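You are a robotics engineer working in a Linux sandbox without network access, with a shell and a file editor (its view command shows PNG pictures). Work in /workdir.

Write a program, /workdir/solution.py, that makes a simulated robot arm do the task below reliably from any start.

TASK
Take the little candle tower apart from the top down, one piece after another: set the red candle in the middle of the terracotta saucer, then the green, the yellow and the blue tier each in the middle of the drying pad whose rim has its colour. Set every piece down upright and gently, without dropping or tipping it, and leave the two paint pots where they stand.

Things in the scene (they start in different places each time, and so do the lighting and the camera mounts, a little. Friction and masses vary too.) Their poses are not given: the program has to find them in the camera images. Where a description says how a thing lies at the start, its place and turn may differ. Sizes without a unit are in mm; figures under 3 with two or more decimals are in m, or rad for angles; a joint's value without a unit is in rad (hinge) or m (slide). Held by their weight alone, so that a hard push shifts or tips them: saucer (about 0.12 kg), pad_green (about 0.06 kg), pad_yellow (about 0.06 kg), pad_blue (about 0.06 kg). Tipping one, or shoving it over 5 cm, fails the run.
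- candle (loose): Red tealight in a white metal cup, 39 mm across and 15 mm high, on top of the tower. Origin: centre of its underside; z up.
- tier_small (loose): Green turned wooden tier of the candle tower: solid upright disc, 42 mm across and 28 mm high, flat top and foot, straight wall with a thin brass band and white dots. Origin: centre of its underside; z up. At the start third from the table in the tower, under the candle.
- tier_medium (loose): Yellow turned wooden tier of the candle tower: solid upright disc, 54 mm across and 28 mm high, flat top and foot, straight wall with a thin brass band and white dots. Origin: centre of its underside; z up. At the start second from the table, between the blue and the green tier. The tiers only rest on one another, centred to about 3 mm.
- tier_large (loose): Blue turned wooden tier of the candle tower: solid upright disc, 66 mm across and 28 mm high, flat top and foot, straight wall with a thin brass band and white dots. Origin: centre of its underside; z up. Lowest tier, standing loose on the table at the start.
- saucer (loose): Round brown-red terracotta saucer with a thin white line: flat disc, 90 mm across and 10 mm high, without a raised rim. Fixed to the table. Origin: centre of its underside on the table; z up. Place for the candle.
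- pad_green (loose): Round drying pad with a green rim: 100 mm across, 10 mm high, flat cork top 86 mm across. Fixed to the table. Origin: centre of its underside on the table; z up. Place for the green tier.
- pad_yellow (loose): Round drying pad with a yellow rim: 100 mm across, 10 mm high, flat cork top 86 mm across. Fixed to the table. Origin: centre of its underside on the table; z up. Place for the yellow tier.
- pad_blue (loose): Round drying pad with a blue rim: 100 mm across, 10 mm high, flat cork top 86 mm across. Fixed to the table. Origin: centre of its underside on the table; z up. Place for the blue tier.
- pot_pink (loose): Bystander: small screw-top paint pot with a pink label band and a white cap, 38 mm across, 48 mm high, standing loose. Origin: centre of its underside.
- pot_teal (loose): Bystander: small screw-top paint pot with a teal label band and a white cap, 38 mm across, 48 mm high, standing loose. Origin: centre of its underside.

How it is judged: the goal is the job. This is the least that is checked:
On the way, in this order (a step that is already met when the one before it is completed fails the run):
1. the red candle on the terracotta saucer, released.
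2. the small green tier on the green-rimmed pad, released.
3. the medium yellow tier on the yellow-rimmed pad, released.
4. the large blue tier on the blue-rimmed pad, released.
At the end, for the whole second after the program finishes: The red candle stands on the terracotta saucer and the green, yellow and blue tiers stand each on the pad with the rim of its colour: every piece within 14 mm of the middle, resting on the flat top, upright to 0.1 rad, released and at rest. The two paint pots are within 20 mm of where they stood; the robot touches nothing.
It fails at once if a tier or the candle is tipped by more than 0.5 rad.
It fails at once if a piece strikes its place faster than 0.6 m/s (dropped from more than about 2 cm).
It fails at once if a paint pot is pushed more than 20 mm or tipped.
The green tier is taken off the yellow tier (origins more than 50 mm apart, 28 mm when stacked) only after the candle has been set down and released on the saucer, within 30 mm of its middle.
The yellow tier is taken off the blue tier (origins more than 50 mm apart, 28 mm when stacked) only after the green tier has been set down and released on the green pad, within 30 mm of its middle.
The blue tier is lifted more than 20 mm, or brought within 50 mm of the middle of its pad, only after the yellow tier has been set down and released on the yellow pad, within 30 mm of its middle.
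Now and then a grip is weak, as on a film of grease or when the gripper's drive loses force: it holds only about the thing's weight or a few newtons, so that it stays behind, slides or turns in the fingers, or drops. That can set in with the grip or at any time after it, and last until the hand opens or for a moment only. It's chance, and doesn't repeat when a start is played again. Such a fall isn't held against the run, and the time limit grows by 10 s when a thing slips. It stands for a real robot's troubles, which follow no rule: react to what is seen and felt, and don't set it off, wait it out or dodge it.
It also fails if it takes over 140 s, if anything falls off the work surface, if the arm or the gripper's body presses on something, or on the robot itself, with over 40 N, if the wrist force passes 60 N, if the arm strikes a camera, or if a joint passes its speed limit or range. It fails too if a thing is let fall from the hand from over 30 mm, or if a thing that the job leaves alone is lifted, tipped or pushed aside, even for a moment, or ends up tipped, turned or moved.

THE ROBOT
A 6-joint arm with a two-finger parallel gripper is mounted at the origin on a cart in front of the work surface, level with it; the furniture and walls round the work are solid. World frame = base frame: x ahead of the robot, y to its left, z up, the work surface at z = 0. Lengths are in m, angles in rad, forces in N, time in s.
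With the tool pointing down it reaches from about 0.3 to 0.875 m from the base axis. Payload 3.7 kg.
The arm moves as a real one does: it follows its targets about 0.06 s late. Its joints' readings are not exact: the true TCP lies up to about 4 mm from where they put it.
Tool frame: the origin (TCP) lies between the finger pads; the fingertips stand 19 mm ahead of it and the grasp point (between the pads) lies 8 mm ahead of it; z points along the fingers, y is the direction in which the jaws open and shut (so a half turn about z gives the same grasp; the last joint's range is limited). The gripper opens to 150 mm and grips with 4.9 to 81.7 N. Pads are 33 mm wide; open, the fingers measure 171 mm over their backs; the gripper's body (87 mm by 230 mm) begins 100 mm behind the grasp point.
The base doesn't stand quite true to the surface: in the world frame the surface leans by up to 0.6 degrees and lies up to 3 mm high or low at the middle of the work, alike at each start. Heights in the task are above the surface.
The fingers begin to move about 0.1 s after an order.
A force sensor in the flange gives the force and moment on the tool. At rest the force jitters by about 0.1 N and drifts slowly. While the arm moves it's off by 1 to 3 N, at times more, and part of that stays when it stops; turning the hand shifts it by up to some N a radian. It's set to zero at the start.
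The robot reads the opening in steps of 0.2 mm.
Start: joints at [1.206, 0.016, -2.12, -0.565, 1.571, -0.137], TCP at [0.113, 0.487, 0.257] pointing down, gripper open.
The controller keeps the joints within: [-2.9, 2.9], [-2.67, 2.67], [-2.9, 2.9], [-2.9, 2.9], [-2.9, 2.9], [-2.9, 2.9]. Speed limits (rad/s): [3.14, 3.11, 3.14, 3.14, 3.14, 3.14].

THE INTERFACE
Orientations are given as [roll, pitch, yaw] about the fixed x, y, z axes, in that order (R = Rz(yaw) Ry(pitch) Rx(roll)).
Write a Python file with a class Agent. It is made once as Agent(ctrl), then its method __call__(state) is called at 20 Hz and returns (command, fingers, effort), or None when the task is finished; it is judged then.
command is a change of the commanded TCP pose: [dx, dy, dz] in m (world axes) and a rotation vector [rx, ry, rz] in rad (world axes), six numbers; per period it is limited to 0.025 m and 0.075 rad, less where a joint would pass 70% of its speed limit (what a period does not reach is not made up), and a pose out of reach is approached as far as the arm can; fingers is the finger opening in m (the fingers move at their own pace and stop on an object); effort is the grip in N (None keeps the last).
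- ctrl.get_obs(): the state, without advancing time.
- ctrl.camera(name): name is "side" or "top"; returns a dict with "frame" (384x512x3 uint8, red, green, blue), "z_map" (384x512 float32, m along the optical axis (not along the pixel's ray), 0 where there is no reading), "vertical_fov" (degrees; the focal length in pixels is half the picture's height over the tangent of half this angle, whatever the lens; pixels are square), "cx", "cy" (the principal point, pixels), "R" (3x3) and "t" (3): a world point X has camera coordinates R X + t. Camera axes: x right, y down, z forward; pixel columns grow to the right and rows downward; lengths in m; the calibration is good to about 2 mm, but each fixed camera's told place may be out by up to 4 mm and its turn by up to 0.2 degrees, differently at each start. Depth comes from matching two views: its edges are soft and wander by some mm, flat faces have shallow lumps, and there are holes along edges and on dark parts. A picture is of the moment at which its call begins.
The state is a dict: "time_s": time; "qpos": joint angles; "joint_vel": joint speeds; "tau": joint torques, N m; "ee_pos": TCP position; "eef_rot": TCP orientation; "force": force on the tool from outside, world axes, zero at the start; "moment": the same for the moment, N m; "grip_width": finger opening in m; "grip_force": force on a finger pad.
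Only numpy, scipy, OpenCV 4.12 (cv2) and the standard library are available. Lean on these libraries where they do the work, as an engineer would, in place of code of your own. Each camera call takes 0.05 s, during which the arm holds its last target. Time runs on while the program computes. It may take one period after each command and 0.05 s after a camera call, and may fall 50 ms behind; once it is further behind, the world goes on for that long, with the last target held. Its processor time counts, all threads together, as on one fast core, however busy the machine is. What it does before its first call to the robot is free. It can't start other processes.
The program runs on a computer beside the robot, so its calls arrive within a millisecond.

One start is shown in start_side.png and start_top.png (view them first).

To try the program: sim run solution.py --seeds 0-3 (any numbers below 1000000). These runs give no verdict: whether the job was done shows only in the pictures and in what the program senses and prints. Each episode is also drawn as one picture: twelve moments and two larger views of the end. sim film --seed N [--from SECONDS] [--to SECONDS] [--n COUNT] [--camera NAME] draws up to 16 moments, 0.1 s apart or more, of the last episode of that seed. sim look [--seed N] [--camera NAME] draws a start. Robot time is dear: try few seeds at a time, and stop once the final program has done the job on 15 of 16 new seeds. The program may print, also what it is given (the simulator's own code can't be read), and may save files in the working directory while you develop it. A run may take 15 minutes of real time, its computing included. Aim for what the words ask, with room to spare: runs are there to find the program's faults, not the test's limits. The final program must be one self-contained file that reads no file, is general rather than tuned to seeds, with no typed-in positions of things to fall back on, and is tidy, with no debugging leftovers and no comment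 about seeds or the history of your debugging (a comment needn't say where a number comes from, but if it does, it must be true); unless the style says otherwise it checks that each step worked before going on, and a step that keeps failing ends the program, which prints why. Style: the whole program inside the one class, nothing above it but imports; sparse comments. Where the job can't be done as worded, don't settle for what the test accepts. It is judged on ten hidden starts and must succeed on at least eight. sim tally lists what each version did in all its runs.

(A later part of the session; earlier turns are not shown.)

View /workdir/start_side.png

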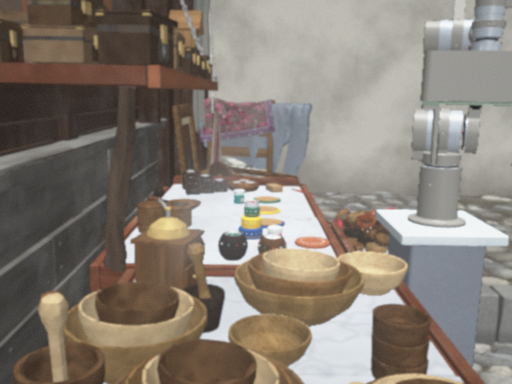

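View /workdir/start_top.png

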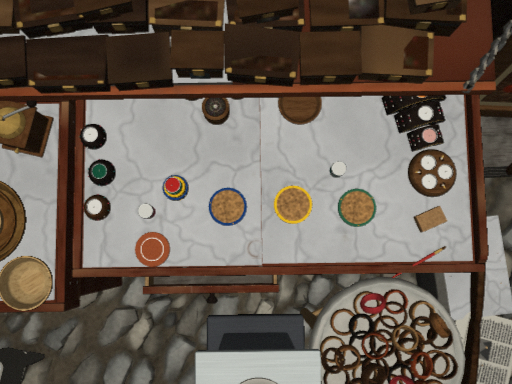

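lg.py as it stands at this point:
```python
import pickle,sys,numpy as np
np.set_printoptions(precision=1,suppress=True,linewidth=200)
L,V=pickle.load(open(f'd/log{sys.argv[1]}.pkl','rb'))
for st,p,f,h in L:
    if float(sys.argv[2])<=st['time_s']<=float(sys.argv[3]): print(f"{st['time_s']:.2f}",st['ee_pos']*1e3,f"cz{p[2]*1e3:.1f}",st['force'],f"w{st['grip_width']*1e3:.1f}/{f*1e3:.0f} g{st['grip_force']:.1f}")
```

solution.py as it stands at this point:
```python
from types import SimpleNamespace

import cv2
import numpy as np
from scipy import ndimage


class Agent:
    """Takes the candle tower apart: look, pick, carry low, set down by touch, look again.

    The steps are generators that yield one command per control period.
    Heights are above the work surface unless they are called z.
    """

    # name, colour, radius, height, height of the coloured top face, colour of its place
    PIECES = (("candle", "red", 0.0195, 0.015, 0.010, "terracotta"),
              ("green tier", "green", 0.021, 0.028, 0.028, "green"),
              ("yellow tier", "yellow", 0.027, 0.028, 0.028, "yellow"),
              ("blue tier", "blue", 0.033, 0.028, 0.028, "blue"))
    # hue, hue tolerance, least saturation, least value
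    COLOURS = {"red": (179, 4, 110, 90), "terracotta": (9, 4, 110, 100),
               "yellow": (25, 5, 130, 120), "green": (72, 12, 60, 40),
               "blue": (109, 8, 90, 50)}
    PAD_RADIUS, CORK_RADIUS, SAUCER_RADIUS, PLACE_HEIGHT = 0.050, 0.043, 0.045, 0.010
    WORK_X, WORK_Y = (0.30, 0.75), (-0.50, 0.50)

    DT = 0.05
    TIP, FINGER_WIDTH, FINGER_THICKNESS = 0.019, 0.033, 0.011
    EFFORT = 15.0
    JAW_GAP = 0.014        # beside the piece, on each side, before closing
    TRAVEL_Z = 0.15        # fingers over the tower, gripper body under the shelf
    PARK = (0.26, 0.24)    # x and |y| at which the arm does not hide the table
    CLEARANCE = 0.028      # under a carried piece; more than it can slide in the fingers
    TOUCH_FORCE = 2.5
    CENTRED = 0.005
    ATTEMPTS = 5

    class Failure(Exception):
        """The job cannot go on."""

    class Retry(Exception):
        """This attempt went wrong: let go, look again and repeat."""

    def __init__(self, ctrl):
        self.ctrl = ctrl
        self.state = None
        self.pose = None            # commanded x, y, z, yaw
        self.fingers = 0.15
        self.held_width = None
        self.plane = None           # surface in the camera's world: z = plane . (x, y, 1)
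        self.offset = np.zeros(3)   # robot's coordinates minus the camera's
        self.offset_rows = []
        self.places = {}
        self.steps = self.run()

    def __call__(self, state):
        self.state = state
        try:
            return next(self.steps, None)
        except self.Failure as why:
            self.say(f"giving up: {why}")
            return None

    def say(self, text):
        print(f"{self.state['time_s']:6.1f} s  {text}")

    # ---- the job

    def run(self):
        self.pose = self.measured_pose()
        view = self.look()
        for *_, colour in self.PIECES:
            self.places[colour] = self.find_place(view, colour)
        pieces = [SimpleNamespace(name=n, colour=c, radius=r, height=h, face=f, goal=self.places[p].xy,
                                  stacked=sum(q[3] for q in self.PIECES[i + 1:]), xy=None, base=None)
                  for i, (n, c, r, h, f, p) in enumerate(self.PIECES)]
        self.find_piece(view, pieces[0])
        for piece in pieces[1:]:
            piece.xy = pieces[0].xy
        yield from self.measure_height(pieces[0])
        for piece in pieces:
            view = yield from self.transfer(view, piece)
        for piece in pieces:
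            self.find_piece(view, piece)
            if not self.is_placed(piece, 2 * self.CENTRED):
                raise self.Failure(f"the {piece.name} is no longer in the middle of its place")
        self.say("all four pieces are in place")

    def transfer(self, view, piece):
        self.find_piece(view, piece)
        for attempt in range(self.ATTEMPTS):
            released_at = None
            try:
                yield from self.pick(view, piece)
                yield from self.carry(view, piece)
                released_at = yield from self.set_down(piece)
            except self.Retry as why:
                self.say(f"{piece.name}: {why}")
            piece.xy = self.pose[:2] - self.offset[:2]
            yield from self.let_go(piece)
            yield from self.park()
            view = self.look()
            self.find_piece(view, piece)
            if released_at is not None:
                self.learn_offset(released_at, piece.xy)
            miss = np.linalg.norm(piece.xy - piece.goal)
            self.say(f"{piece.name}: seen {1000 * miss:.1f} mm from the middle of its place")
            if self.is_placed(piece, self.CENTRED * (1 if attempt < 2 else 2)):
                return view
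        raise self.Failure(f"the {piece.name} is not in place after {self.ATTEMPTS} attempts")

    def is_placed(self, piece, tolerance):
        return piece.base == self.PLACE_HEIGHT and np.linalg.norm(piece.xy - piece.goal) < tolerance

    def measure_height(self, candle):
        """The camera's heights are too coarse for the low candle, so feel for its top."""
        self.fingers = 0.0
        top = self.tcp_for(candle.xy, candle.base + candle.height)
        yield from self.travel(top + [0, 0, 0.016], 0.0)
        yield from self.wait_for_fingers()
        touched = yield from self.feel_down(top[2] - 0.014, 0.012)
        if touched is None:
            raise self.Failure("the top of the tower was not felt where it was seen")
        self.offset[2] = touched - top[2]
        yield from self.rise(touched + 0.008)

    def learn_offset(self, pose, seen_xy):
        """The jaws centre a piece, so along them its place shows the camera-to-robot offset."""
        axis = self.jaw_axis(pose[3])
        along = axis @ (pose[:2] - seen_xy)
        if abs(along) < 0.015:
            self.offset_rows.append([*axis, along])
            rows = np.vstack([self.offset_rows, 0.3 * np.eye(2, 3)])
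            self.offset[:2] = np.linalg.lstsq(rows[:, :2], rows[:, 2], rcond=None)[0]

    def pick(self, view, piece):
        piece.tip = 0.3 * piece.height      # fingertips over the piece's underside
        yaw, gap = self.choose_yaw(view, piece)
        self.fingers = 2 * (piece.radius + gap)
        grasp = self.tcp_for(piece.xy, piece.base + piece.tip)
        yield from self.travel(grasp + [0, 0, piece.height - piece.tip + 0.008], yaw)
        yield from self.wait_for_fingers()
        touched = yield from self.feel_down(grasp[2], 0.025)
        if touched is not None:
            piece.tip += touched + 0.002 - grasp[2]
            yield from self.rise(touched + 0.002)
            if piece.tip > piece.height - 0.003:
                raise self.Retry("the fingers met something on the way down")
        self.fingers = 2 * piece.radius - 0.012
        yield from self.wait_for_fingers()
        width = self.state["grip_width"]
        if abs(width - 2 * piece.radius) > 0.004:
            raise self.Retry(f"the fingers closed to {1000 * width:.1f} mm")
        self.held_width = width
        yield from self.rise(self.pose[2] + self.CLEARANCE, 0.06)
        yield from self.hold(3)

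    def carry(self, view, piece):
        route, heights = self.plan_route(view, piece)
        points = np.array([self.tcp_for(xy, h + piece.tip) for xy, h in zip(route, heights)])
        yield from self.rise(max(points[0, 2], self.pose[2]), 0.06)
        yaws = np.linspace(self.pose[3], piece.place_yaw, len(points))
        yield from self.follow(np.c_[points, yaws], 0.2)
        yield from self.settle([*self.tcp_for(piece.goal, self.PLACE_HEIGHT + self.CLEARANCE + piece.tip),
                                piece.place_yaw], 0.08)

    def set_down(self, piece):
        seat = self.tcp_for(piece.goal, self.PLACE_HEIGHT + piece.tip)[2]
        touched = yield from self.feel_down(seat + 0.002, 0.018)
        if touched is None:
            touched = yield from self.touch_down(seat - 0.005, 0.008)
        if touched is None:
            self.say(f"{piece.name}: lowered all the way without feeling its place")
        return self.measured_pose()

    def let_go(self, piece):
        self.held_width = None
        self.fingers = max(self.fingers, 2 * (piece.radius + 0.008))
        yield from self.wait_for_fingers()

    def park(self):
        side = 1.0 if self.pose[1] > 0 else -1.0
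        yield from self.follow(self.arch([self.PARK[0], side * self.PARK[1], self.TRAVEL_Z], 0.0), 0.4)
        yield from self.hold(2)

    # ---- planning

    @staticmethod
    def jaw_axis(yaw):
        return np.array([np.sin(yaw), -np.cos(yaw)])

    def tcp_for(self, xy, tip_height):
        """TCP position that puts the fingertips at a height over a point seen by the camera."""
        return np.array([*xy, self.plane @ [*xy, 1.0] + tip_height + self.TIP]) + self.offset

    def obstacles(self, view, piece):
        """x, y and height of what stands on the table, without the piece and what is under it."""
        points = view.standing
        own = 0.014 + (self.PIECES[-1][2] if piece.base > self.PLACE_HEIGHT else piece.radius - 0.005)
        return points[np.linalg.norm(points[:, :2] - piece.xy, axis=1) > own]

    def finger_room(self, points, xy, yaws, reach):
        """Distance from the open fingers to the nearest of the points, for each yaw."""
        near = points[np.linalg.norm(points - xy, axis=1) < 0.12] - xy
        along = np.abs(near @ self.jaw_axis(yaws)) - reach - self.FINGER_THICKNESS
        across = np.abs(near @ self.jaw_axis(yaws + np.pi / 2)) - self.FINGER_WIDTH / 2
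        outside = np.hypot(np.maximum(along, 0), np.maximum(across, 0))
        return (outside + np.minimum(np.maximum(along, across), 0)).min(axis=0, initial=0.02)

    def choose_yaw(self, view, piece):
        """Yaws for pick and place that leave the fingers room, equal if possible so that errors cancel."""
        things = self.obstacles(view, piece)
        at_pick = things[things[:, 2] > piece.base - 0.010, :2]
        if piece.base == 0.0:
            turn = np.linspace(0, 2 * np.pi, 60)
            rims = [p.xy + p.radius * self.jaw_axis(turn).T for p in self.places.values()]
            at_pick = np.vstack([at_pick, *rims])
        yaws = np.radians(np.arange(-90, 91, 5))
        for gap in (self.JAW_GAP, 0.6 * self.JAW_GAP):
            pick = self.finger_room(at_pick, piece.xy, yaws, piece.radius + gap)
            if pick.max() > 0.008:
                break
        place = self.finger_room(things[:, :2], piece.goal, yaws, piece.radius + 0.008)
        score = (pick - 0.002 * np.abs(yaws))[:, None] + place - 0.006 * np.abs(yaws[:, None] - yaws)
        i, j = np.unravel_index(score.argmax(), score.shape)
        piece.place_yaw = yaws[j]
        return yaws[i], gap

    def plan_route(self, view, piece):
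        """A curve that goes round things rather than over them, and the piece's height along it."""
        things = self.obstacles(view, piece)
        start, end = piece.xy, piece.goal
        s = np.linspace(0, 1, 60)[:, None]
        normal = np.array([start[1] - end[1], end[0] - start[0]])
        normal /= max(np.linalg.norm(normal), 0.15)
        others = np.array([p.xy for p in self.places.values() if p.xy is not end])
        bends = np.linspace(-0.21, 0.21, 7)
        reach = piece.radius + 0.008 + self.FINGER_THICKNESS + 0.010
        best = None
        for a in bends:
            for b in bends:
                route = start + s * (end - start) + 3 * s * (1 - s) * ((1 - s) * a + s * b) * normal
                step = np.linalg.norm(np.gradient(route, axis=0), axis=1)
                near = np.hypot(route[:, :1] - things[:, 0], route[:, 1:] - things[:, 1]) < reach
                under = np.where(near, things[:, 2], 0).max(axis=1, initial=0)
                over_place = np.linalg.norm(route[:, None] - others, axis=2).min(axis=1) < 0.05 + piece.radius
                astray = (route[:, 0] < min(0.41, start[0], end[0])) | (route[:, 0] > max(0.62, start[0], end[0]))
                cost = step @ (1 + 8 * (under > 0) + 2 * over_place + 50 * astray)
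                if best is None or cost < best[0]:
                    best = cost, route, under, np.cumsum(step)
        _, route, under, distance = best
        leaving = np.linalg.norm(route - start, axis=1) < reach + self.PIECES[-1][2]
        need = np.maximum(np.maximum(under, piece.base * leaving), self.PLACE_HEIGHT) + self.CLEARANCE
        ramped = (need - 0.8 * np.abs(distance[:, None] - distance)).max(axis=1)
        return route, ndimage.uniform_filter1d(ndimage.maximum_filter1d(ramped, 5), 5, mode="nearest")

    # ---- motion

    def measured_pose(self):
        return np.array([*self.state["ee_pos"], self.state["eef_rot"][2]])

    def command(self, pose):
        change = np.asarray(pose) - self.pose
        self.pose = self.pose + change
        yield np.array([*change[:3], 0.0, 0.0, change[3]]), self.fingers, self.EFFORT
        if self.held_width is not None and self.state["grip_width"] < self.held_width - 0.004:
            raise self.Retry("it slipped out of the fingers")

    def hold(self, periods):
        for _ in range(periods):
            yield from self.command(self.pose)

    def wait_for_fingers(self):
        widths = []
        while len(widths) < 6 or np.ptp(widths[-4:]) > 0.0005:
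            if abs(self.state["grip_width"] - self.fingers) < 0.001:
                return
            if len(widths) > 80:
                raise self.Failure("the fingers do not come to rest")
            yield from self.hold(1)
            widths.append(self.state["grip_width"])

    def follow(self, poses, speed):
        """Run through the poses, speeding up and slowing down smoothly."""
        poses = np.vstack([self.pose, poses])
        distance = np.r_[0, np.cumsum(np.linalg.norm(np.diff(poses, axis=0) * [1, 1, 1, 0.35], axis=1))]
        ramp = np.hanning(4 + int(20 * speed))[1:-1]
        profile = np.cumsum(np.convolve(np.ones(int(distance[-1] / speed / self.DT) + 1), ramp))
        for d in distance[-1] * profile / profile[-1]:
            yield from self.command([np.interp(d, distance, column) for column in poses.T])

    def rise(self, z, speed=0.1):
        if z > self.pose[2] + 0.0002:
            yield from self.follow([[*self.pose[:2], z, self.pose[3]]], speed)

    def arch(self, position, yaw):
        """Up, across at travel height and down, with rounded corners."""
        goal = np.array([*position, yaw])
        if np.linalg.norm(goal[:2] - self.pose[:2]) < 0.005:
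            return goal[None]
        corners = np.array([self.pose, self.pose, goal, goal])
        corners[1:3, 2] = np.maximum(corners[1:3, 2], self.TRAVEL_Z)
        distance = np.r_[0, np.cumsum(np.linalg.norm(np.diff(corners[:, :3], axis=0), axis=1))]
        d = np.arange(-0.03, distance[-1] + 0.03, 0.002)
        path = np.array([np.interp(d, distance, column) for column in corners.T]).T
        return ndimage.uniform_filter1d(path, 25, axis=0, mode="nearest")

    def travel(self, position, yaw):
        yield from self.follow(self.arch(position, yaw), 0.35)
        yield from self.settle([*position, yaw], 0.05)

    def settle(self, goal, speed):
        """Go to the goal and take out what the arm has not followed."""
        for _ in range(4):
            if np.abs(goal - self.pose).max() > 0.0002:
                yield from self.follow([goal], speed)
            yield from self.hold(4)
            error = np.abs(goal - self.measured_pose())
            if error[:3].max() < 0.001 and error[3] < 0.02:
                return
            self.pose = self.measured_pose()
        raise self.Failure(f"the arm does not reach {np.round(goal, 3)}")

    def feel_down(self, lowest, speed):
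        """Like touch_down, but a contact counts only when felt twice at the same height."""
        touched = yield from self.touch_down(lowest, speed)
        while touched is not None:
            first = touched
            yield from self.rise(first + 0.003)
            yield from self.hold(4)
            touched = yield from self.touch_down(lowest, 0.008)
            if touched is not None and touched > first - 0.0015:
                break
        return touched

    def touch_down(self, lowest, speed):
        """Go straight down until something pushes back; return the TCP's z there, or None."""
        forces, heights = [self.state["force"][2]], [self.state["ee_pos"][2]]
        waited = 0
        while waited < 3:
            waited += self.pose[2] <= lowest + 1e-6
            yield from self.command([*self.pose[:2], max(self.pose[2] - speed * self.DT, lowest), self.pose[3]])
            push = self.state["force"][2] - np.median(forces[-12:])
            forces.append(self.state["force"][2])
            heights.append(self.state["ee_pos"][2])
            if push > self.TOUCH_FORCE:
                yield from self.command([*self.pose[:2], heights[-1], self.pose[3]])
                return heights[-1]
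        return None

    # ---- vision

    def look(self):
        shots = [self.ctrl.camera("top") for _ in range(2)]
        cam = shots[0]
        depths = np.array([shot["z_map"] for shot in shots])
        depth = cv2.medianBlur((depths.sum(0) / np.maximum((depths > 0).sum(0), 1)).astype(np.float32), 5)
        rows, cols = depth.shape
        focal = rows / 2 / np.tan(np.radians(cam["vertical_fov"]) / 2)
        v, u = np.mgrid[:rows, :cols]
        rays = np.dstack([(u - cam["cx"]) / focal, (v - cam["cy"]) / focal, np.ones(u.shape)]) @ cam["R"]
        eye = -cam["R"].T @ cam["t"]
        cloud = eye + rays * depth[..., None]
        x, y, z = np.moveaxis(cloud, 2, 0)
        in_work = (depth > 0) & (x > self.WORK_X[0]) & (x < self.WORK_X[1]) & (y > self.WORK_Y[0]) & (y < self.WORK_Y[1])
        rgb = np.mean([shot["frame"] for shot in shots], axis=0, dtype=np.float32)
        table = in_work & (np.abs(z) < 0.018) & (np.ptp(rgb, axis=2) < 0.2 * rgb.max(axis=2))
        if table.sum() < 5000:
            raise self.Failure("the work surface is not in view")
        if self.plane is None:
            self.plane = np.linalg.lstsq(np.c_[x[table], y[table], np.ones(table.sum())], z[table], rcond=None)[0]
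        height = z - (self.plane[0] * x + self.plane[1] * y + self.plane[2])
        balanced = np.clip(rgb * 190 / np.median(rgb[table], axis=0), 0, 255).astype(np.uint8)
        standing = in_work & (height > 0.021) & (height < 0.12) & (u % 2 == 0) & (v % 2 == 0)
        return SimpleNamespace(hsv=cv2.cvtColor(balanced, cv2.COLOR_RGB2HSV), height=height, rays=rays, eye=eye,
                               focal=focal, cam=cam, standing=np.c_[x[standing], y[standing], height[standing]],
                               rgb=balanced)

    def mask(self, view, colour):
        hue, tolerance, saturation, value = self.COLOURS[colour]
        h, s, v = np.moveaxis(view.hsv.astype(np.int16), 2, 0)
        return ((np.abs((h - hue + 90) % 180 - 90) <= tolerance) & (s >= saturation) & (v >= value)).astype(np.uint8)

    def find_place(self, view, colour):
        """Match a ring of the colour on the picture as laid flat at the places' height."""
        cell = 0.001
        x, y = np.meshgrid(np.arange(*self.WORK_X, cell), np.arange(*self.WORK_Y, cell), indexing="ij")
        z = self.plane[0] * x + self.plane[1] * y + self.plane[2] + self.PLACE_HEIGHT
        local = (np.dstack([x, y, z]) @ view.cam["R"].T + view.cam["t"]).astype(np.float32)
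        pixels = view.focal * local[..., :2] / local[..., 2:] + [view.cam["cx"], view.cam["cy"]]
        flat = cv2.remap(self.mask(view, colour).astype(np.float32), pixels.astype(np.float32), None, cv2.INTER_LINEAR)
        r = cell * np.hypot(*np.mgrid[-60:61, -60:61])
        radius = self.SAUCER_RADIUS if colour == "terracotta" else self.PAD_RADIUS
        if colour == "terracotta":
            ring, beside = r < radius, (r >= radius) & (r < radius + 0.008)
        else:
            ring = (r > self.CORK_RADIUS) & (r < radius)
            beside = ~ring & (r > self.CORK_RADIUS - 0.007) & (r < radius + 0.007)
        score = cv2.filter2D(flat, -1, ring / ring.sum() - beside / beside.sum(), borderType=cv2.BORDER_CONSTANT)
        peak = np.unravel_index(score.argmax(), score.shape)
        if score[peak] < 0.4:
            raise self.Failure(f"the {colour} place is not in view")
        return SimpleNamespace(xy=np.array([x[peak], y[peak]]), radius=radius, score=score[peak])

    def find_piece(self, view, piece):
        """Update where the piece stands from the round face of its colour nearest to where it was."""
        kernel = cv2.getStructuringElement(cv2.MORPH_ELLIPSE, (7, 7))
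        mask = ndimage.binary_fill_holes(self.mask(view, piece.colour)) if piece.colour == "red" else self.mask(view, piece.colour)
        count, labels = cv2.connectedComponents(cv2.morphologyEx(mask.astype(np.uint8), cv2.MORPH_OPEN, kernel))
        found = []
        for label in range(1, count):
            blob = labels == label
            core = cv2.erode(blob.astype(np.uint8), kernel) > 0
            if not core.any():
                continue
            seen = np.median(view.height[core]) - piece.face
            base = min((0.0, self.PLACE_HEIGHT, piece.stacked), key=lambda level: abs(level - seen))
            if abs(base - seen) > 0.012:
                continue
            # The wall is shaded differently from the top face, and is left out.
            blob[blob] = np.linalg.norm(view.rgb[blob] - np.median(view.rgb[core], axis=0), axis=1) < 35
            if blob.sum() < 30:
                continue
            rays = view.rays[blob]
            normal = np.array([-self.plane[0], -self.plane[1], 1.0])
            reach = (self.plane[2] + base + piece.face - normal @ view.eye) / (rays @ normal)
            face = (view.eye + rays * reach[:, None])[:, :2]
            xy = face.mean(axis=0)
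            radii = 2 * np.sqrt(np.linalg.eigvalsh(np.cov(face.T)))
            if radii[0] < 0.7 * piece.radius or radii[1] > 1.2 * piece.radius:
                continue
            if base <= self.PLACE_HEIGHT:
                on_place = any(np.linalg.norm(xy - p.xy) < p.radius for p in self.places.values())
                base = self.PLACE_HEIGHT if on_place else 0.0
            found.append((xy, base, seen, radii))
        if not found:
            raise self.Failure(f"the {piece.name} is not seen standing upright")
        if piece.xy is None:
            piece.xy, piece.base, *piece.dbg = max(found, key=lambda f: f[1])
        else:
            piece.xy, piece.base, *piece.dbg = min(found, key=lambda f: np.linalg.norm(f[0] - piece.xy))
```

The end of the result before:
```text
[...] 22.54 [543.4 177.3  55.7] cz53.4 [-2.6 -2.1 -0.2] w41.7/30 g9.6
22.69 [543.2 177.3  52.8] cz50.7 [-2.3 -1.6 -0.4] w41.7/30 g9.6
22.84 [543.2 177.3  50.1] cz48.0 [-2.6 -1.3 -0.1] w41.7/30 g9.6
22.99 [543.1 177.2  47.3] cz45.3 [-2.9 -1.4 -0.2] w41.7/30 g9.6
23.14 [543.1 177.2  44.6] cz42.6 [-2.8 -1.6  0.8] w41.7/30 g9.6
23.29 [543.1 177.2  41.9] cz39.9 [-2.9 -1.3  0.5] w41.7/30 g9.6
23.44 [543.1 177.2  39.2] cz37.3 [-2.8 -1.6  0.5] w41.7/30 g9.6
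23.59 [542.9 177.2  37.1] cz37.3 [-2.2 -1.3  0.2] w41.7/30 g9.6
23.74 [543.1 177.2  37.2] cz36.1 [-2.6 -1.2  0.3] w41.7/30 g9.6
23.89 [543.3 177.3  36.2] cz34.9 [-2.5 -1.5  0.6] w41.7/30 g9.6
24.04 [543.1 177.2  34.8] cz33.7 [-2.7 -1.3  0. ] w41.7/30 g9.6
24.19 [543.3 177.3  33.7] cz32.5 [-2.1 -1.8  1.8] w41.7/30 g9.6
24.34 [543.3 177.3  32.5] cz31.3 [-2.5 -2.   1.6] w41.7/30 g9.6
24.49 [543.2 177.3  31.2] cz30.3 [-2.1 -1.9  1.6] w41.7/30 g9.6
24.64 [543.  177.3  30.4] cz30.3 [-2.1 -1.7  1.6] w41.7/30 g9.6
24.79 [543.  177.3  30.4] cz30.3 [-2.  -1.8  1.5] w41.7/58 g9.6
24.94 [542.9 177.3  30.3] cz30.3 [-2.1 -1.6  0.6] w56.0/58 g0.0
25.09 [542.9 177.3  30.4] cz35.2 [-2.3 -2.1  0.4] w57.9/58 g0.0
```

```bash
cd /workdir; python3 lg.py 2586073 7.4 13.8 | awk 'NR%3==0'; cat > crop.py <<'E'
import pickle,sys,numpy as np,cv2
rows=[]
for tag in sys.argv[1:]:
    L,V=pickle.load(open(f'd/log{tag}.pkl','rb'))
    rows.append(cv2.resize(V[-1][1]['frame'][130:270,90:430,::-1],None,fx=4,fy=4,interpolation=cv2.INTER_CUBIC))
cv2.imwrite('a.png',np.vstack(rows))
E
python3 crop.py 2586073 1266778 1035714
```

View /workdir/a.png

```text
7.54 [ 555.  -146.3  113. ] cz110.5 [-2.7 -1.4  0.2] w67.1/67 g0.0
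7.69 [ 555.  -146.4  109.3] cz106.7 [-2.8 -1.6  0.2] w67.1/67 g0.0
7.84 [ 554.9 -146.3  105.8] cz105.7 [-3.2 -1.9 -0.5] w67.1/67 g0.0
7.99 [ 554.7 -146.3  105.3] cz105.7 [-2.6 -1.4  0.1] w67.1/27 g0.0
8.14 [ 554.7 -146.3  105.3] cz105.7 [-2.4 -1.3  0.4] w56.0/27 g0.0
8.29 [ 554.7 -146.3  105.3] cz105.7 [-2.3 -1.3  0.1] w37.5/27 g15.0
8.44 [ 554.8 -146.3  105.5] cz106.4 [-2.1 -1.9  0.1] w37.5/27 g11.2
8.59 [ 554.5 -146.2  107.7] cz114.1 [-2.1 -1.7 -2. ] w38.0/27 g5.3
8.74 [ 555.2 -146.4  117.4] cz122.5 [-1.5 -1.3 -1.3] w38.0/27 g5.3
8.89 [ 555.3 -146.5  126.2] cz130.9 [-2.5 -1.2 -0.6] w38.0/27 g5.3
9.04 [ 555.4 -146.5  133.9] cz133.7 [-2.7 -1.6 -0.1] w38.0/27 g5.3
9.19 [ 555.6 -146.6  135.3] cz133.7 [-2.6 -1.3 -0.7] w38.0/27 g5.3
9.34 [ 553.8 -144.8  133.9] cz133.7 [-1.3 -2.2  0.2] w38.0/27 g5.3
9.49 [ 542.7 -126.7  132.7] cz133.7 [-1.7 -2.6 -0.8] w38.0/27 g5.3
9.64 [ 527.5 -100.6  132.8] cz133.6 [-1.1 -3.3 -0.3] w38.0/27 g5.3
9.79 [513.4 -75.7 132.7] cz124.2 [-2.8 -2.4  0.3] w38.0/27 g5.3
9.94 [502.3 -54.6 120.9] cz106.1 [-2.5 -2.7 -0.2] w38.0/27 g5.3
10.09 [490.1 -35.1 101.2] cz88.0 [-1.4 -2.4  0.5] w38.0/27 g5.3
10.24 [478.9 -15.7  83. ] cz69.9 [-3.  -3.1  0.3] w38.0/27 g5.3
10.39 [467.3   4.   65.1] cz59.4 [-2.7 -1.7 -0.2] w38.0/27 g5.3
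10.54 [455.1  22.1  57.4] cz59.4 [-3.2 -0.4 -1.1] w38.0/27 g5.3
10.69 [455.7  24.8  59.8] cz59.4 [-1.7 -1.   0.1] w38.0/27 g5.3
10.84 [456.3  24.3  60.2] cz57.6 [-2.8 -1.8 -0.5] w38.0/27 g5.3
10.99 [457.3  24.   58.3] cz54.9 [-1.9 -1.8 -0.1] w38.0/27 g5.3
11.14 [456.6  24.1  54.6] cz52.2 [-2.5 -1.1 -0.2] w38.0/27 g5.3
11.29 [456.3  24.1  51.6] cz49.5 [-2.6 -1.   0.7] w38.0/27 g5.3
11.44 [456.2  24.1  48.8] cz46.8 [-2.6 -1.8  0.3] w38.0/27 g5.3
11.59 [456.1  24.1  46.1] cz44.1 [-2.3 -1.2 -0.2] w38.0/27 g5.3
11.74 [456.1  24.1  43.4] cz41.4 [-2.4 -1.2  0.5] w38.0/27 g5.3
11.89 [456.1  24.1  40.7] cz38.7 [-2.4 -1.6  0.3] w38.0/27 g5.3
12.04 [456.1  24.1  38. ] cz36.0 [-2.3 -1.6  0.2] w38.0/27 g5.3
12.19 [456.1  24.1  35.3] cz33.4 [-2.3 -1.3  0.3] w38.0/27 g5.3
12.34 [455.8  24.1  33.1] cz33.4 [-2.2 -1.6 -0.2] w38.0/27 g5.3
12.49 [456.1  24.1  33.3] cz32.2 [-2.1 -2.   0.1] w38.0/27 g5.3
12.64 [456.3  24.1  32.3] cz31.0 [-2.8 -1.9  0.5] w38.0/27 g5.3
12.79 [456.1  24.1  30.9] cz29.8 [-2.6 -1.4  0.2] w38.0/27 g5.3
12.94 [456.1  24.1  29.7] cz28.6 [-2.7 -1.6  1.2] w38.0/27 g5.3
13.09 [456.1  24.1  28.5] cz27.4 [-2.4 -1.3  0.8] w38.0/27 g5.3
13.24 [456.7  24.   28. ] cz28.0 [-2.9 -1.4  7.6] w38.2/55 g6.1
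13.39 [456.3  24.2  28.1] cz28.0 [-2.4  0.2  3.9] w41.9/55 g1.8
13.54 [456.2  24.2  28.1] cz28.3 [-2.9 -0.2  3.8] w54.2/55 g1.7
13.69 [455.   24.2  28.7] cz39.1 [-2.  -1.5 -0.9] w54.9/55 g0.0
```

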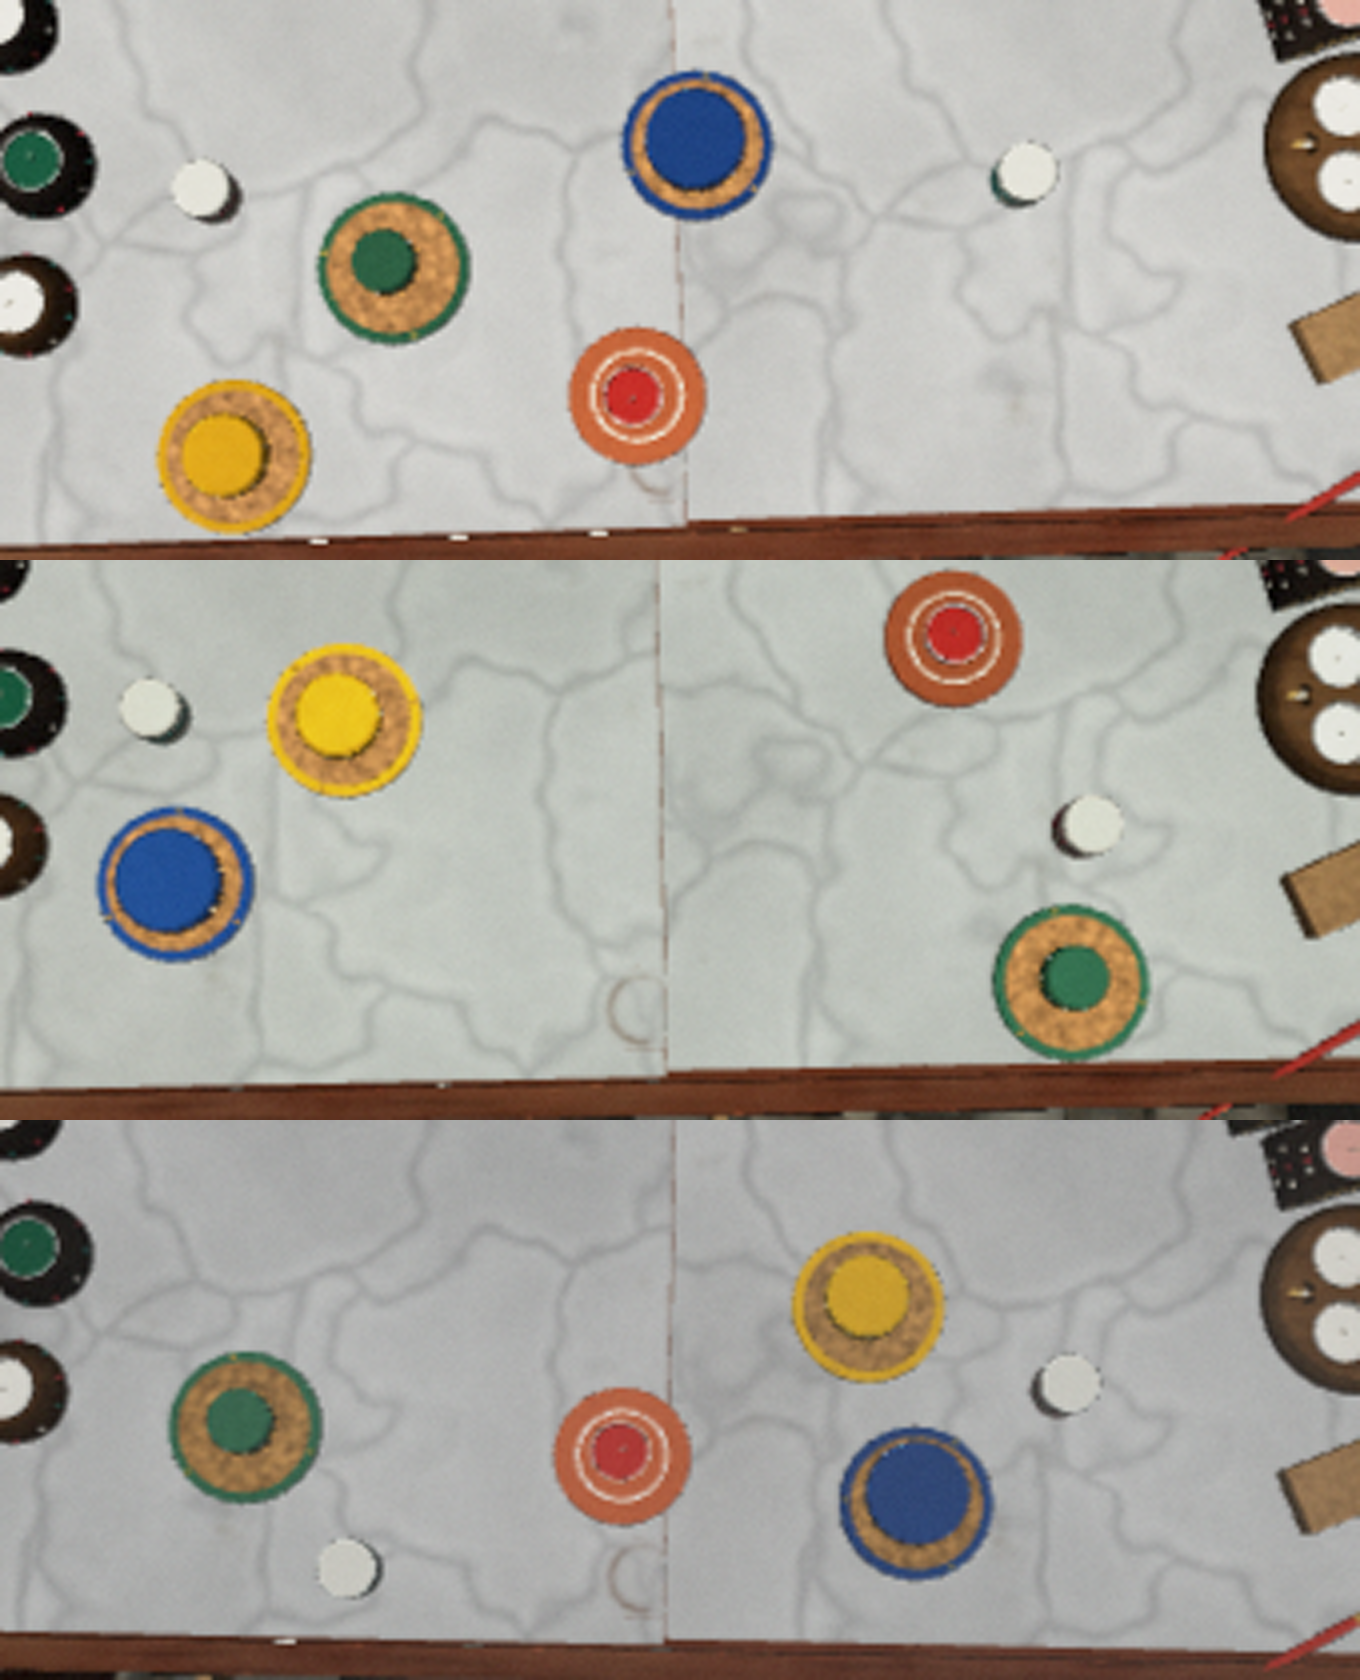

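```bash
cd /workdir; python3 - <<'E'
s=open('solution.py').read()
def rep(a,b):
    global s
    assert s.count(a)==1,a
    s=s.replace(a,b)
rep("CENTRED = 0.005\n","SLACK_GRIP = 3.0\n    CENTRED, NEAR_ENOUGH = 0.006, 0.009\n")
rep("face=f, goal=self.places[p].xy,","face=f, place=p,")
rep('''            self.find_piece(view, piece)
            if not self.is_placed(piece, 2 * self.CENTRED):
''','''            self.find_piece(view, piece)
            if self.miss(view, piece) > self.NEAR_ENOUGH + 0.002:
''')
rep('''            miss = np.linalg.norm(piece.xy - piece.goal)
''','''            miss = self.miss(view, piece)
''')
rep("if self.is_placed(piece, self.CENTRED * (1 if attempt < 2 else 2)):","if miss < (self.CENTRED if attempt < 2 else self.NEAR_ENOUGH):")
rep('''    def is_placed(self, piece, tolerance):
        return piece.base == self.PLACE_HEIGHT and np.linalg.norm(piece.xy - piece.goal) < tolerance
''','''    def miss(self, view, piece):
        """Distance of the piece from the middle of its place, which is found anew as it can shift."""
        self.places[piece.place] = self.find_place(view, piece.place)
        return np.linalg.norm(piece.xy - self.places[piece.place].xy)
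''')
rep('''            released_at = None
            try:
''','''            piece.goal = self.places[piece.place].xy
            released_at = None
            try:
''')
rep('''        piece.tip = 0.3 * piece.height      # fingertips over the piece's underside
''','''        piece.tip = 0.004 + 0.15 * piece.height     # fingertips over the piece's underside
        if piece.base == 0.0 and self.overlaps_place(piece.xy, piece.radius - 0.003):
            piece.tip = self.PLACE_HEIGHT + 0.003   # it leans on a rim: keep the fingers above that
''')
rep("if piece.tip > piece.height - 0.003:","if touched - grasp[2] > 0.5 * piece.height:")
rep("if abs(width - 2 * piece.radius) > 0.004:","if not -0.004 < width - 2 * piece.radius < 0.0015:")
rep('''        yield from self.rise(self.pose[2] + self.CLEARANCE, 0.06)
        yield from self.hold(3)
''','''        gripped_at = self.pose[2]
        yield from self.rise(gripped_at + self.CLEARANCE, 0.06)
        yield from self.hold(3)
        if self.state["grip_force"] < self.SLACK_GRIP:
            yield from self.feel_down(gripped_at, 0.025)
            raise self.Retry("the grip went slack, so it was put back")
''')
rep('''    def obstacles(self''','''    def overlaps_place(self, xy, radius):
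        return any(np.linalg.norm(xy - p.xy) < p.radius + radius for p in self.places.values())

    def obstacles(self''')
rep('''                on_place = any(np.linalg.norm(xy - p.xy) < p.radius for p in self.places.values())
                base = self.PLACE_HEIGHT if on_place else 0.0
''','''                base = self.PLACE_HEIGHT if self.overlaps_place(xy, 0.0) else 0.0
''')
rep("for p in self.places.values() if p.xy is not end]","for colour, p in self.places.items() if colour != piece.place]")
a=s.index('        forces, heights = ');b=s.index('    # ---- vision')
s=s[:a]+'''        forces = [self.state["force"][2]]
        waited = 0
        while waited < 3:
            waited += self.pose[2] <= lowest + 1e-6
            yield from self.command_z(max(self.pose[2] - speed * self.DT, lowest))
            free = np.median(forces[-12:])
            forces.append(self.state["force"][2])
            if forces[-1] - free > self.TOUCH_FORCE:
                touched = self.state["ee_pos"][2]
                yield from self.unload(touched, free)
                return touched
        return None

    def unload(self, touched, free):
        """Ease off until the hand no longer presses, so that opening it drags nothing."""
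        for k in range(10):
            yield from self.command_z(touched + 0.0002 * (k + 1))
            if k >= 2 and self.state["force"][2] - free < 1.0:
                return

'''+s[b:]
rep('''    def hold(self''','''    def command_z(self, z):
        yield from self.command([*self.pose[:2], z, self.pose[3]])

    def hold(self''')
rep("score[peak] < 0.4","score[peak] < 0.3")
open('solution.py','w').write(s)
E
cat > inj.txt <<'E'

Dev = Agent
class Agent(Dev):
    arm=None; n=0; done=None
    def measure_height(s,c):
        yield from super().measure_height(c)
        p=s.places['terracotta'].xy
        t=s.tcp_for(p,0.01); yield from s.travel(t+[0,0,.01],0.)
        z=yield from s.feel_down(t[2]-.01,.01); s.say(f'saucer top vs expected {(z-t[2])*1e3:.1f}')
    def carry(s,v,p):
        s.done=s.done or set()
        if p.name not in s.done:
            s.done.add(p.name); k=(s.tag+len(s.done))%3
            s.arm=(p.xy.copy(),p.goal.copy(),k)
        yield from super().carry(v,p)
    def __call__(s,st):
        r=super().__call__(st)
        if s.arm:
            a,b,k=s.arm; e=st['ee_pos'][:2]
            if np.linalg.norm(e-b)<(0.115,0.1,0)[k] or (k==2 and np.linalg.norm(e-a)>0.03):
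                s.arm=None; s.n=3; s.w=st['grip_width']+.004; s.say(f'INJECT {k}')
        if s.n and r is not None:
            s.n-=1; r=(r[0],s.w,r[2])
        return r
E
cat solution.py wrap.txt inj.txt > dev.py; sim run dev.py --seeds 7-9 | sed 's/np.float64//;s/array//' > r2.txt; grep -v "touch None" r2.txt
```

```text
seed 7: ran (86.58 s, 0.38 s of it while the program computed)
  peaks (forces smoothed over 0.04 s; joint_speed as a share of its limit): {'wrist_N': 11.78, 'joint_speed': 0.56}
  printed:
       0.0 s    candle [ 0.4779 -0.0883] 0.084 [(0.0819414759698966), ([0.0164884 , 0.01671888])] off [0. 0. 0.]
       4.8 s    touch 15.5 above lowest, yaw -0.00
       5.9 s    touch 15.5 above lowest, yaw -0.00
       9.5 s    touch 11.7 above lowest, yaw 0.00
      10.7 s    touch 11.7 above lowest, yaw 0.00
      10.7 s  saucer top vs expected 1.7
      10.7 s    candle [ 0.4779 -0.0883] 0.084 [(0.0819414759698966), ([0.0164884 , 0.01671888])] off [0.  0.  1.5]
      14.4 s  candle: it slipped out of the fingers
      16.1 s    candle [ 0.4768 -0.0818] 0.084 [(0.08143250634499465), ([0.01667889, 0.01680933])] off [0.  0.  1.5]
      16.1 s  candle: seen 260.1 mm from the middle of its place
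      20.1 s  INJECT 2
      20.4 s  candle: it slipped out of the fingers
      21.9 s    candle [ 0.4689 -0.1798] 0.000 [(-0.0016278966821357144), ([0.01639213, 0.01646792])] off [0.  0.  1.5]
      21.9 s  candle: seen 162.2 mm from the middle of its place
      29.8 s    touch 4.5 above lowest, yaw -0.79
      31.8 s    candle [ 0.439  -0.3387] 0.010 [(0.006915143375862751), ([0.01623859, 0.01643511])] off [0.  0.  1.5]
      31.8 s  candle: seen 1.1 mm from the middle of its place
      31.8 s    green tier [ 0.4779 -0.0878] 0.056 [(0.05391583920027418), ([0.01886664, 0.01982401])] off [-0.5 -0.5  1.5]
      36.7 s  INJECT 0
      37.0 s  green tier: it slipped out of the fingers
      38.9 s    green tier [0.4891 0.0509] 0.000 [(-0.0031774735717474863), ([0.01923533, 0.01946307])] off [-0.5 -0.5  1.5]
      38.9 s  green tier: seen 91.1 mm from the middle of its place
      47.1 s    touch 4.6 above lowest, yaw 0.96
      49.3 s    green tier [0.5129 0.1386] 0.010 [(0.007867601520674058), ([0.019354  , 0.02004125])] off [-0.5 -0.5  1.5]
      49.3 s  green tier: seen 3.2 mm from the middle of its place
      49.3 s    yellow tier [ 0.4764 -0.0874] 0.028 [(0.025774668367477407), ([0.0251751 , 0.02559125])] off [ 1.6 -2.5  1.5]
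      54.4 s  INJECT 1
      54.8 s  yellow tier: it slipped out of the fingers
      56.6 s    yellow tier [ 0.5253 -0.1783] 0.000 [(0.00403095530212302), ([0.02559818, 0.02637037])] off [ 1.6 -2.5  1.5]
      56.6 s  yellow tier: seen 68.2 mm from the middle of its place
      64.7 s    touch 3.8 above lowest, yaw -1.22
      67.1 s    yellow tier [ 0.5475 -0.2444] 0.010 [(0.007250187642249582), ([0.02571336, 0.02632583])] off [ 1.6 -2.5  1.5]
      67.1 s  yellow tier: seen 2.0 mm from the middle of its place
      67.1 s    blue tier [ 0.4779 -0.0882] 0.000 [(-0.0022192310047344163), ([0.03122053, 0.03173118])] off [ 1.7 -2.4  1.5]
      72.0 s  INJECT 2
      72.3 s  blue tier: it slipped out of the fingers
      74.2 s    blue tier [ 0.4412 -0.0201] 0.000 [(-0.0029086582003703537), ([0.03125484, 0.03143998])] off [ 1.7 -2.4  1.5]
      74.2 s  blue tier: seen 321.1 mm from the middle of its place
      83.2 s    touch 5.2 above lowest, yaw 0.00
      84.9 s    blue tier [0.4638 0.2968] 0.010 [(0.009567667827123632), ([0.03153006, 0.03230946])] off [ 1.7 -2.4  1.5]
      84.9 s  blue tier: seen 4.8 mm from the middle of its place
      84.9 s    candle [ 0.439  -0.3387] 0.010 [(0.006578682359932387), ([0.01623859, 0.01643511])] off [ 1.4 -0.8  1.5]
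      84.9 s    green tier [0.5129 0.1387] 0.010 [(0.008186038904871188), ([0.01942385, 0.02007043])] off [ 1.4 -0.8  1.5]
      84.9 s    yellow tier [ 0.5475 -0.2444] 0.010 [(0.008472394187765266), ([0.02571336, 0.02632583])] off [ 1.4 -0.8  1.5]
      84.9 s    blue tier [0.4638 0.2968] 0.010 [(0.009567667827123632), ([0.03153006, 0.03230946])] off [ 1.4 -0.8  1.5]
      84.9 s  all four pieces are in place
    log 725005
seed 8: ran (83.23 s, 0.42 s of it while the program computed)
  peaks (forces smoothed over 0.04 s; joint_speed as a share of its limit): {'wrist_N': 9.46, 'joint_speed': 0.53}
  printed:
       0.0 s    candle [0.4721 0.0965] 0.084 [(0.08010838852574605), ([0.01611834, 0.01681093])] off [0. 0. 0.]
       4.8 s    touch 11.3 above lowest, yaw 0.00
       5.9 s    touch 11.3 above lowest, yaw 0.00
       9.1 s    touch 12.3 above lowest, yaw 0.00
      10.4 s    touch 12.3 above lowest, yaw 0.00
      10.4 s  saucer top vs expected 2.3
      10.4 s    candle [0.4721 0.0965] 0.084 [(0.08010838852574605), ([0.01611834, 0.01681093])] off [ 0.   0.  -2.7]
      14.7 s  INJECT 2
      15.0 s  candle: it slipped out of the fingers
      16.7 s    candle [0.5162 0.1604] 0.000 [(-0.004801135970542946), ([0.01640466, 0.01683636])] off [ 0.   0.  -2.7]
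      16.7 s  candle: seen 98.8 mm from the middle of its place
      24.8 s    touch 4.6 above lowest, yaw 0.44
      26.9 s    candle [0.5911 0.2246] 0.010 [(0.006965632184186348), ([0.0161645, 0.0166897])] off [ 0.   0.  -2.7]
      26.9 s  candle: seen 0.5 mm from the middle of its place
      26.9 s    green tier [0.4724 0.0968] 0.056 [(0.054278003049311074), ([0.01826622, 0.01911526])] off [ 0.1 -0.3 -2.7]
      32.8 s  INJECT 0
      33.2 s  green tier: it slipped out of the fingers
      35.1 s    green tier [ 0.5937 -0.1639] 0.000 [(-0.0006551023090557995), ([0.01867253, 0.02239383])] off [ 0.1 -0.3 -2.7]
      35.1 s  green tier: seen 71.7 mm from the middle of its place
      43.7 s    touch 3.9 above lowest, yaw -1.31
      46.3 s    green tier [ 0.6104 -0.2314] 0.010 [(0.008777142811701912), ([0.01890072, 0.01958601])] off [ 0.1 -0.3 -2.7]
      46.3 s  green tier: seen 2.3 mm from the middle of its place
      46.3 s    yellow tier [0.4726 0.0967] 0.028 [(0.026114395391072274), ([0.0246378 , 0.02586958])] off [ 1.4  0.3 -2.7]
      51.4 s  INJECT 1
      51.8 s  yellow tier: it slipped out of the fingers
      53.3 s    yellow tier [0.4383 0.1846] 0.000 [(0.005235666330579442), ([0.02463612, 0.02569666])] off [ 1.4  0.3 -2.7]
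      53.3 s  yellow tier: seen 66.0 mm from the middle of its place
      61.3 s    touch 3.4 above lowest, yaw -1.13
      63.5 s    yellow tier [0.4112 0.2475] 0.010 [(0.00871054990944119), ([0.02504081, 0.0254773 ])] off [ 1.4  0.3 -2.7]
      63.5 s  yellow tier: seen 2.9 mm from the middle of its place
      63.5 s    blue tier [0.4747 0.0968] 0.000 [(-0.0023889486480568496), ([0.03140168, 0.03149221])] off [ 2.1  0.8 -2.7]
      68.3 s  INJECT 2
      68.7 s  blue tier: it slipped out of the fingers
      70.6 s    blue tier [0.4604 0.0282] 0.000 [(-0.000643858694297391), ([0.03106541, 0.03150993])] off [ 2.1  0.8 -2.7]
      70.6 s  blue tier: seen 300.2 mm from the middle of its place
      80.1 s    touch 3.9 above lowest, yaw 0.00
      81.6 s    blue tier [ 0.4195 -0.2681] 0.010 [(0.009066201745324045), ([0.03074884, 0.03169063])] off [ 2.1  0.8 -2.7]
      81.6 s  blue tier: seen 1.0 mm from the middle of its place
      81.6 s    candle [0.5913 0.2246] 0.010 [(0.006313612099402436), ([0.0160798 , 0.01664332])] off [ 2.2  0.1 -2.7]
      81.6 s    green tier [ 0.6104 -0.2313] 0.010 [(0.009780608213317592), ([0.01905483, 0.01954085])] off [ 2.2  0.1 -2.7]
      81.6 s    yellow tier [0.4111 0.2475] 0.010 [(0.008995237918516325), ([0.02514422, 0.02536122])] off [ 2.2  0.1 -2.7]
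      81.6 s    blue tier [ 0.4195 -0.2681] 0.010 [(0.009066201745324045), ([0.03074884, 0.03169063])] off [ 2.2  0.1 -2.7]
      81.6 s  all four pieces are in place
    log 1306576
seed 9: ran (87.33 s, 0.48 s of it while the program computed)
  peaks (forces smoothed over 0.04 s; joint_speed as a share of its limit): {'wrist_N': 11.48, 'joint_speed': 0.43}
  printed:
       0.0 s    candle [ 0.4887 -0.1028] 0.084 [(0.08072188585504071), ([0.01639455, 0.01674897])] off [0. 0. 0.]
       5.2 s    touch 11.6 above lowest, yaw 0.00
       6.3 s    touch 11.6 above lowest, yaw 0.00
      10.2 s    touch 12.0 above lowest, yaw 0.00
      11.5 s    touch 12.0 above lowest, yaw 0.00
      11.5 s  saucer top vs expected 2.0
      11.5 s    candle [ 0.4887 -0.1028] 0.084 [(0.08072188585504071), ([0.01639455, 0.01674897])] off [ 0.   0.  -2.4]
      17.6 s  INJECT 0
      17.9 s  candle: it slipped out of the fingers
      19.6 s    candle [0.4734 0.197 ] 0.000 [(-0.00496263178381092), ([0.01601836, 0.01686523])] off [ 0.   0.  -2.4]
      19.6 s  candle: seen 71.0 mm from the middle of its place
      28.5 s    touch 3.8 above lowest, yaw -1.57
      31.1 s    candle [0.4756 0.2671] 0.010 [(0.0061813499896160706), ([0.01612555, 0.01689828])] off [ 0.   0.  -2.4]
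      31.1 s  candle: seen 2.7 mm from the middle of its place
      31.1 s    green tier [ 0.4891 -0.1022] 0.056 [(0.05441145860734746), ([0.01922477, 0.01949453])] off [-2.4  0.  -2.4]
      37.2 s  INJECT 1
      37.5 s  green tier: it slipped out of the fingers
      39.3 s    green tier [ 0.4819 -0.3048] 0.000 [(0.004075840081927167), ([0.01953486, 0.02048879])] off [-2.4  0.  -2.4]
      39.3 s  green tier: seen 69.8 mm from the middle of its place
      47.2 s  green tier: lowered all the way without feeling its place
      49.2 s    green tier [ 0.5504 -0.3235] 0.010 [(0.007084570665466267), ([0.01936598, 0.01995586])] off [-2.4  0.  -2.4]
      49.2 s  green tier: seen 3.8 mm from the middle of its place
      49.2 s    yellow tier [ 0.4879 -0.1028] 0.028 [(0.025513919415539283), ([0.02485577, 0.02578891])] off [-2.5 -4.1 -2.4]
      53.8 s  INJECT 2
      54.1 s  yellow tier: it slipped out of the fingers
      56.1 s    yellow tier [ 0.5216 -0.0184] 0.000 [(0.0003354481237148599), ([0.02510175, 0.02561747])] off [-2.5 -4.1 -2.4]
      56.1 s  yellow tier: seen 246.4 mm from the middle of its place
      65.0 s    touch 5.0 above lowest, yaw 0.44
      67.1 s    yellow tier [0.6146 0.208 ] 0.010 [(0.006419213622260545), ([0.02538691, 0.02605517])] off [-2.5 -4.1 -2.4]
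      67.1 s  yellow tier: seen 2.1 mm from the middle of its place
      67.1 s    blue tier [ 0.4891 -0.1023] 0.000 [(-0.0014459131851888851), ([0.03107168, 0.03187683])] off [-3.  -3.3 -2.4]
      72.8 s  INJECT 0
      73.1 s  blue tier: it slipped out of the fingers
      75.1 s    blue tier [ 0.5573 -0.1438] 0.000 [(0.003158187892215683), ([0.03125063, 0.03233421])] off [-3.  -3.3 -2.4]
      75.1 s  blue tier: seen 72.8 mm from the middle of its place
      83.6 s    touch 3.1 above lowest, yaw -0.52
      85.8 s    blue tier [ 0.62   -0.1847] 0.010 [(0.008382591825723842), ([0.03130898, 0.03182176])] off [-3.  -3.3 -2.4]
      85.8 s  blue tier: seen 1.2 mm from the middle of its place
      85.8 s    candle [0.4756 0.2671] 0.010 [(0.005757074727990018), ([0.01609599, 0.0169203 ])] off [-3.2 -3.5 -2.4]
      85.8 s    green tier [ 0.5504 -0.3235] 0.010 [(0.0062422793881384935), ([0.01936598, 0.01995586])] off [-3.2 -3.5 -2.4]
      85.8 s    yellow tier [0.6146 0.2079] 0.010 [(0.006076566309441218), ([0.02524633, 0.02603602])] off [-3.2 -3.5 -2.4]
      85.8 s    blue tier [ 0.62   -0.1847] 0.010 [(0.008382591825723842), ([0.03130898, 0.03182176])] off [-3.2 -3.5 -2.4]
      85.8 s  all four pieces are in place
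    log 1922030
seed 7 drawn, picture: /workdir/pics/film_24_7.png
seed 8 drawn, picture: /workdir/pics/film_24_8.png
seed 9 drawn, picture: /workdir/pics/film_24_9.png
3 run
```

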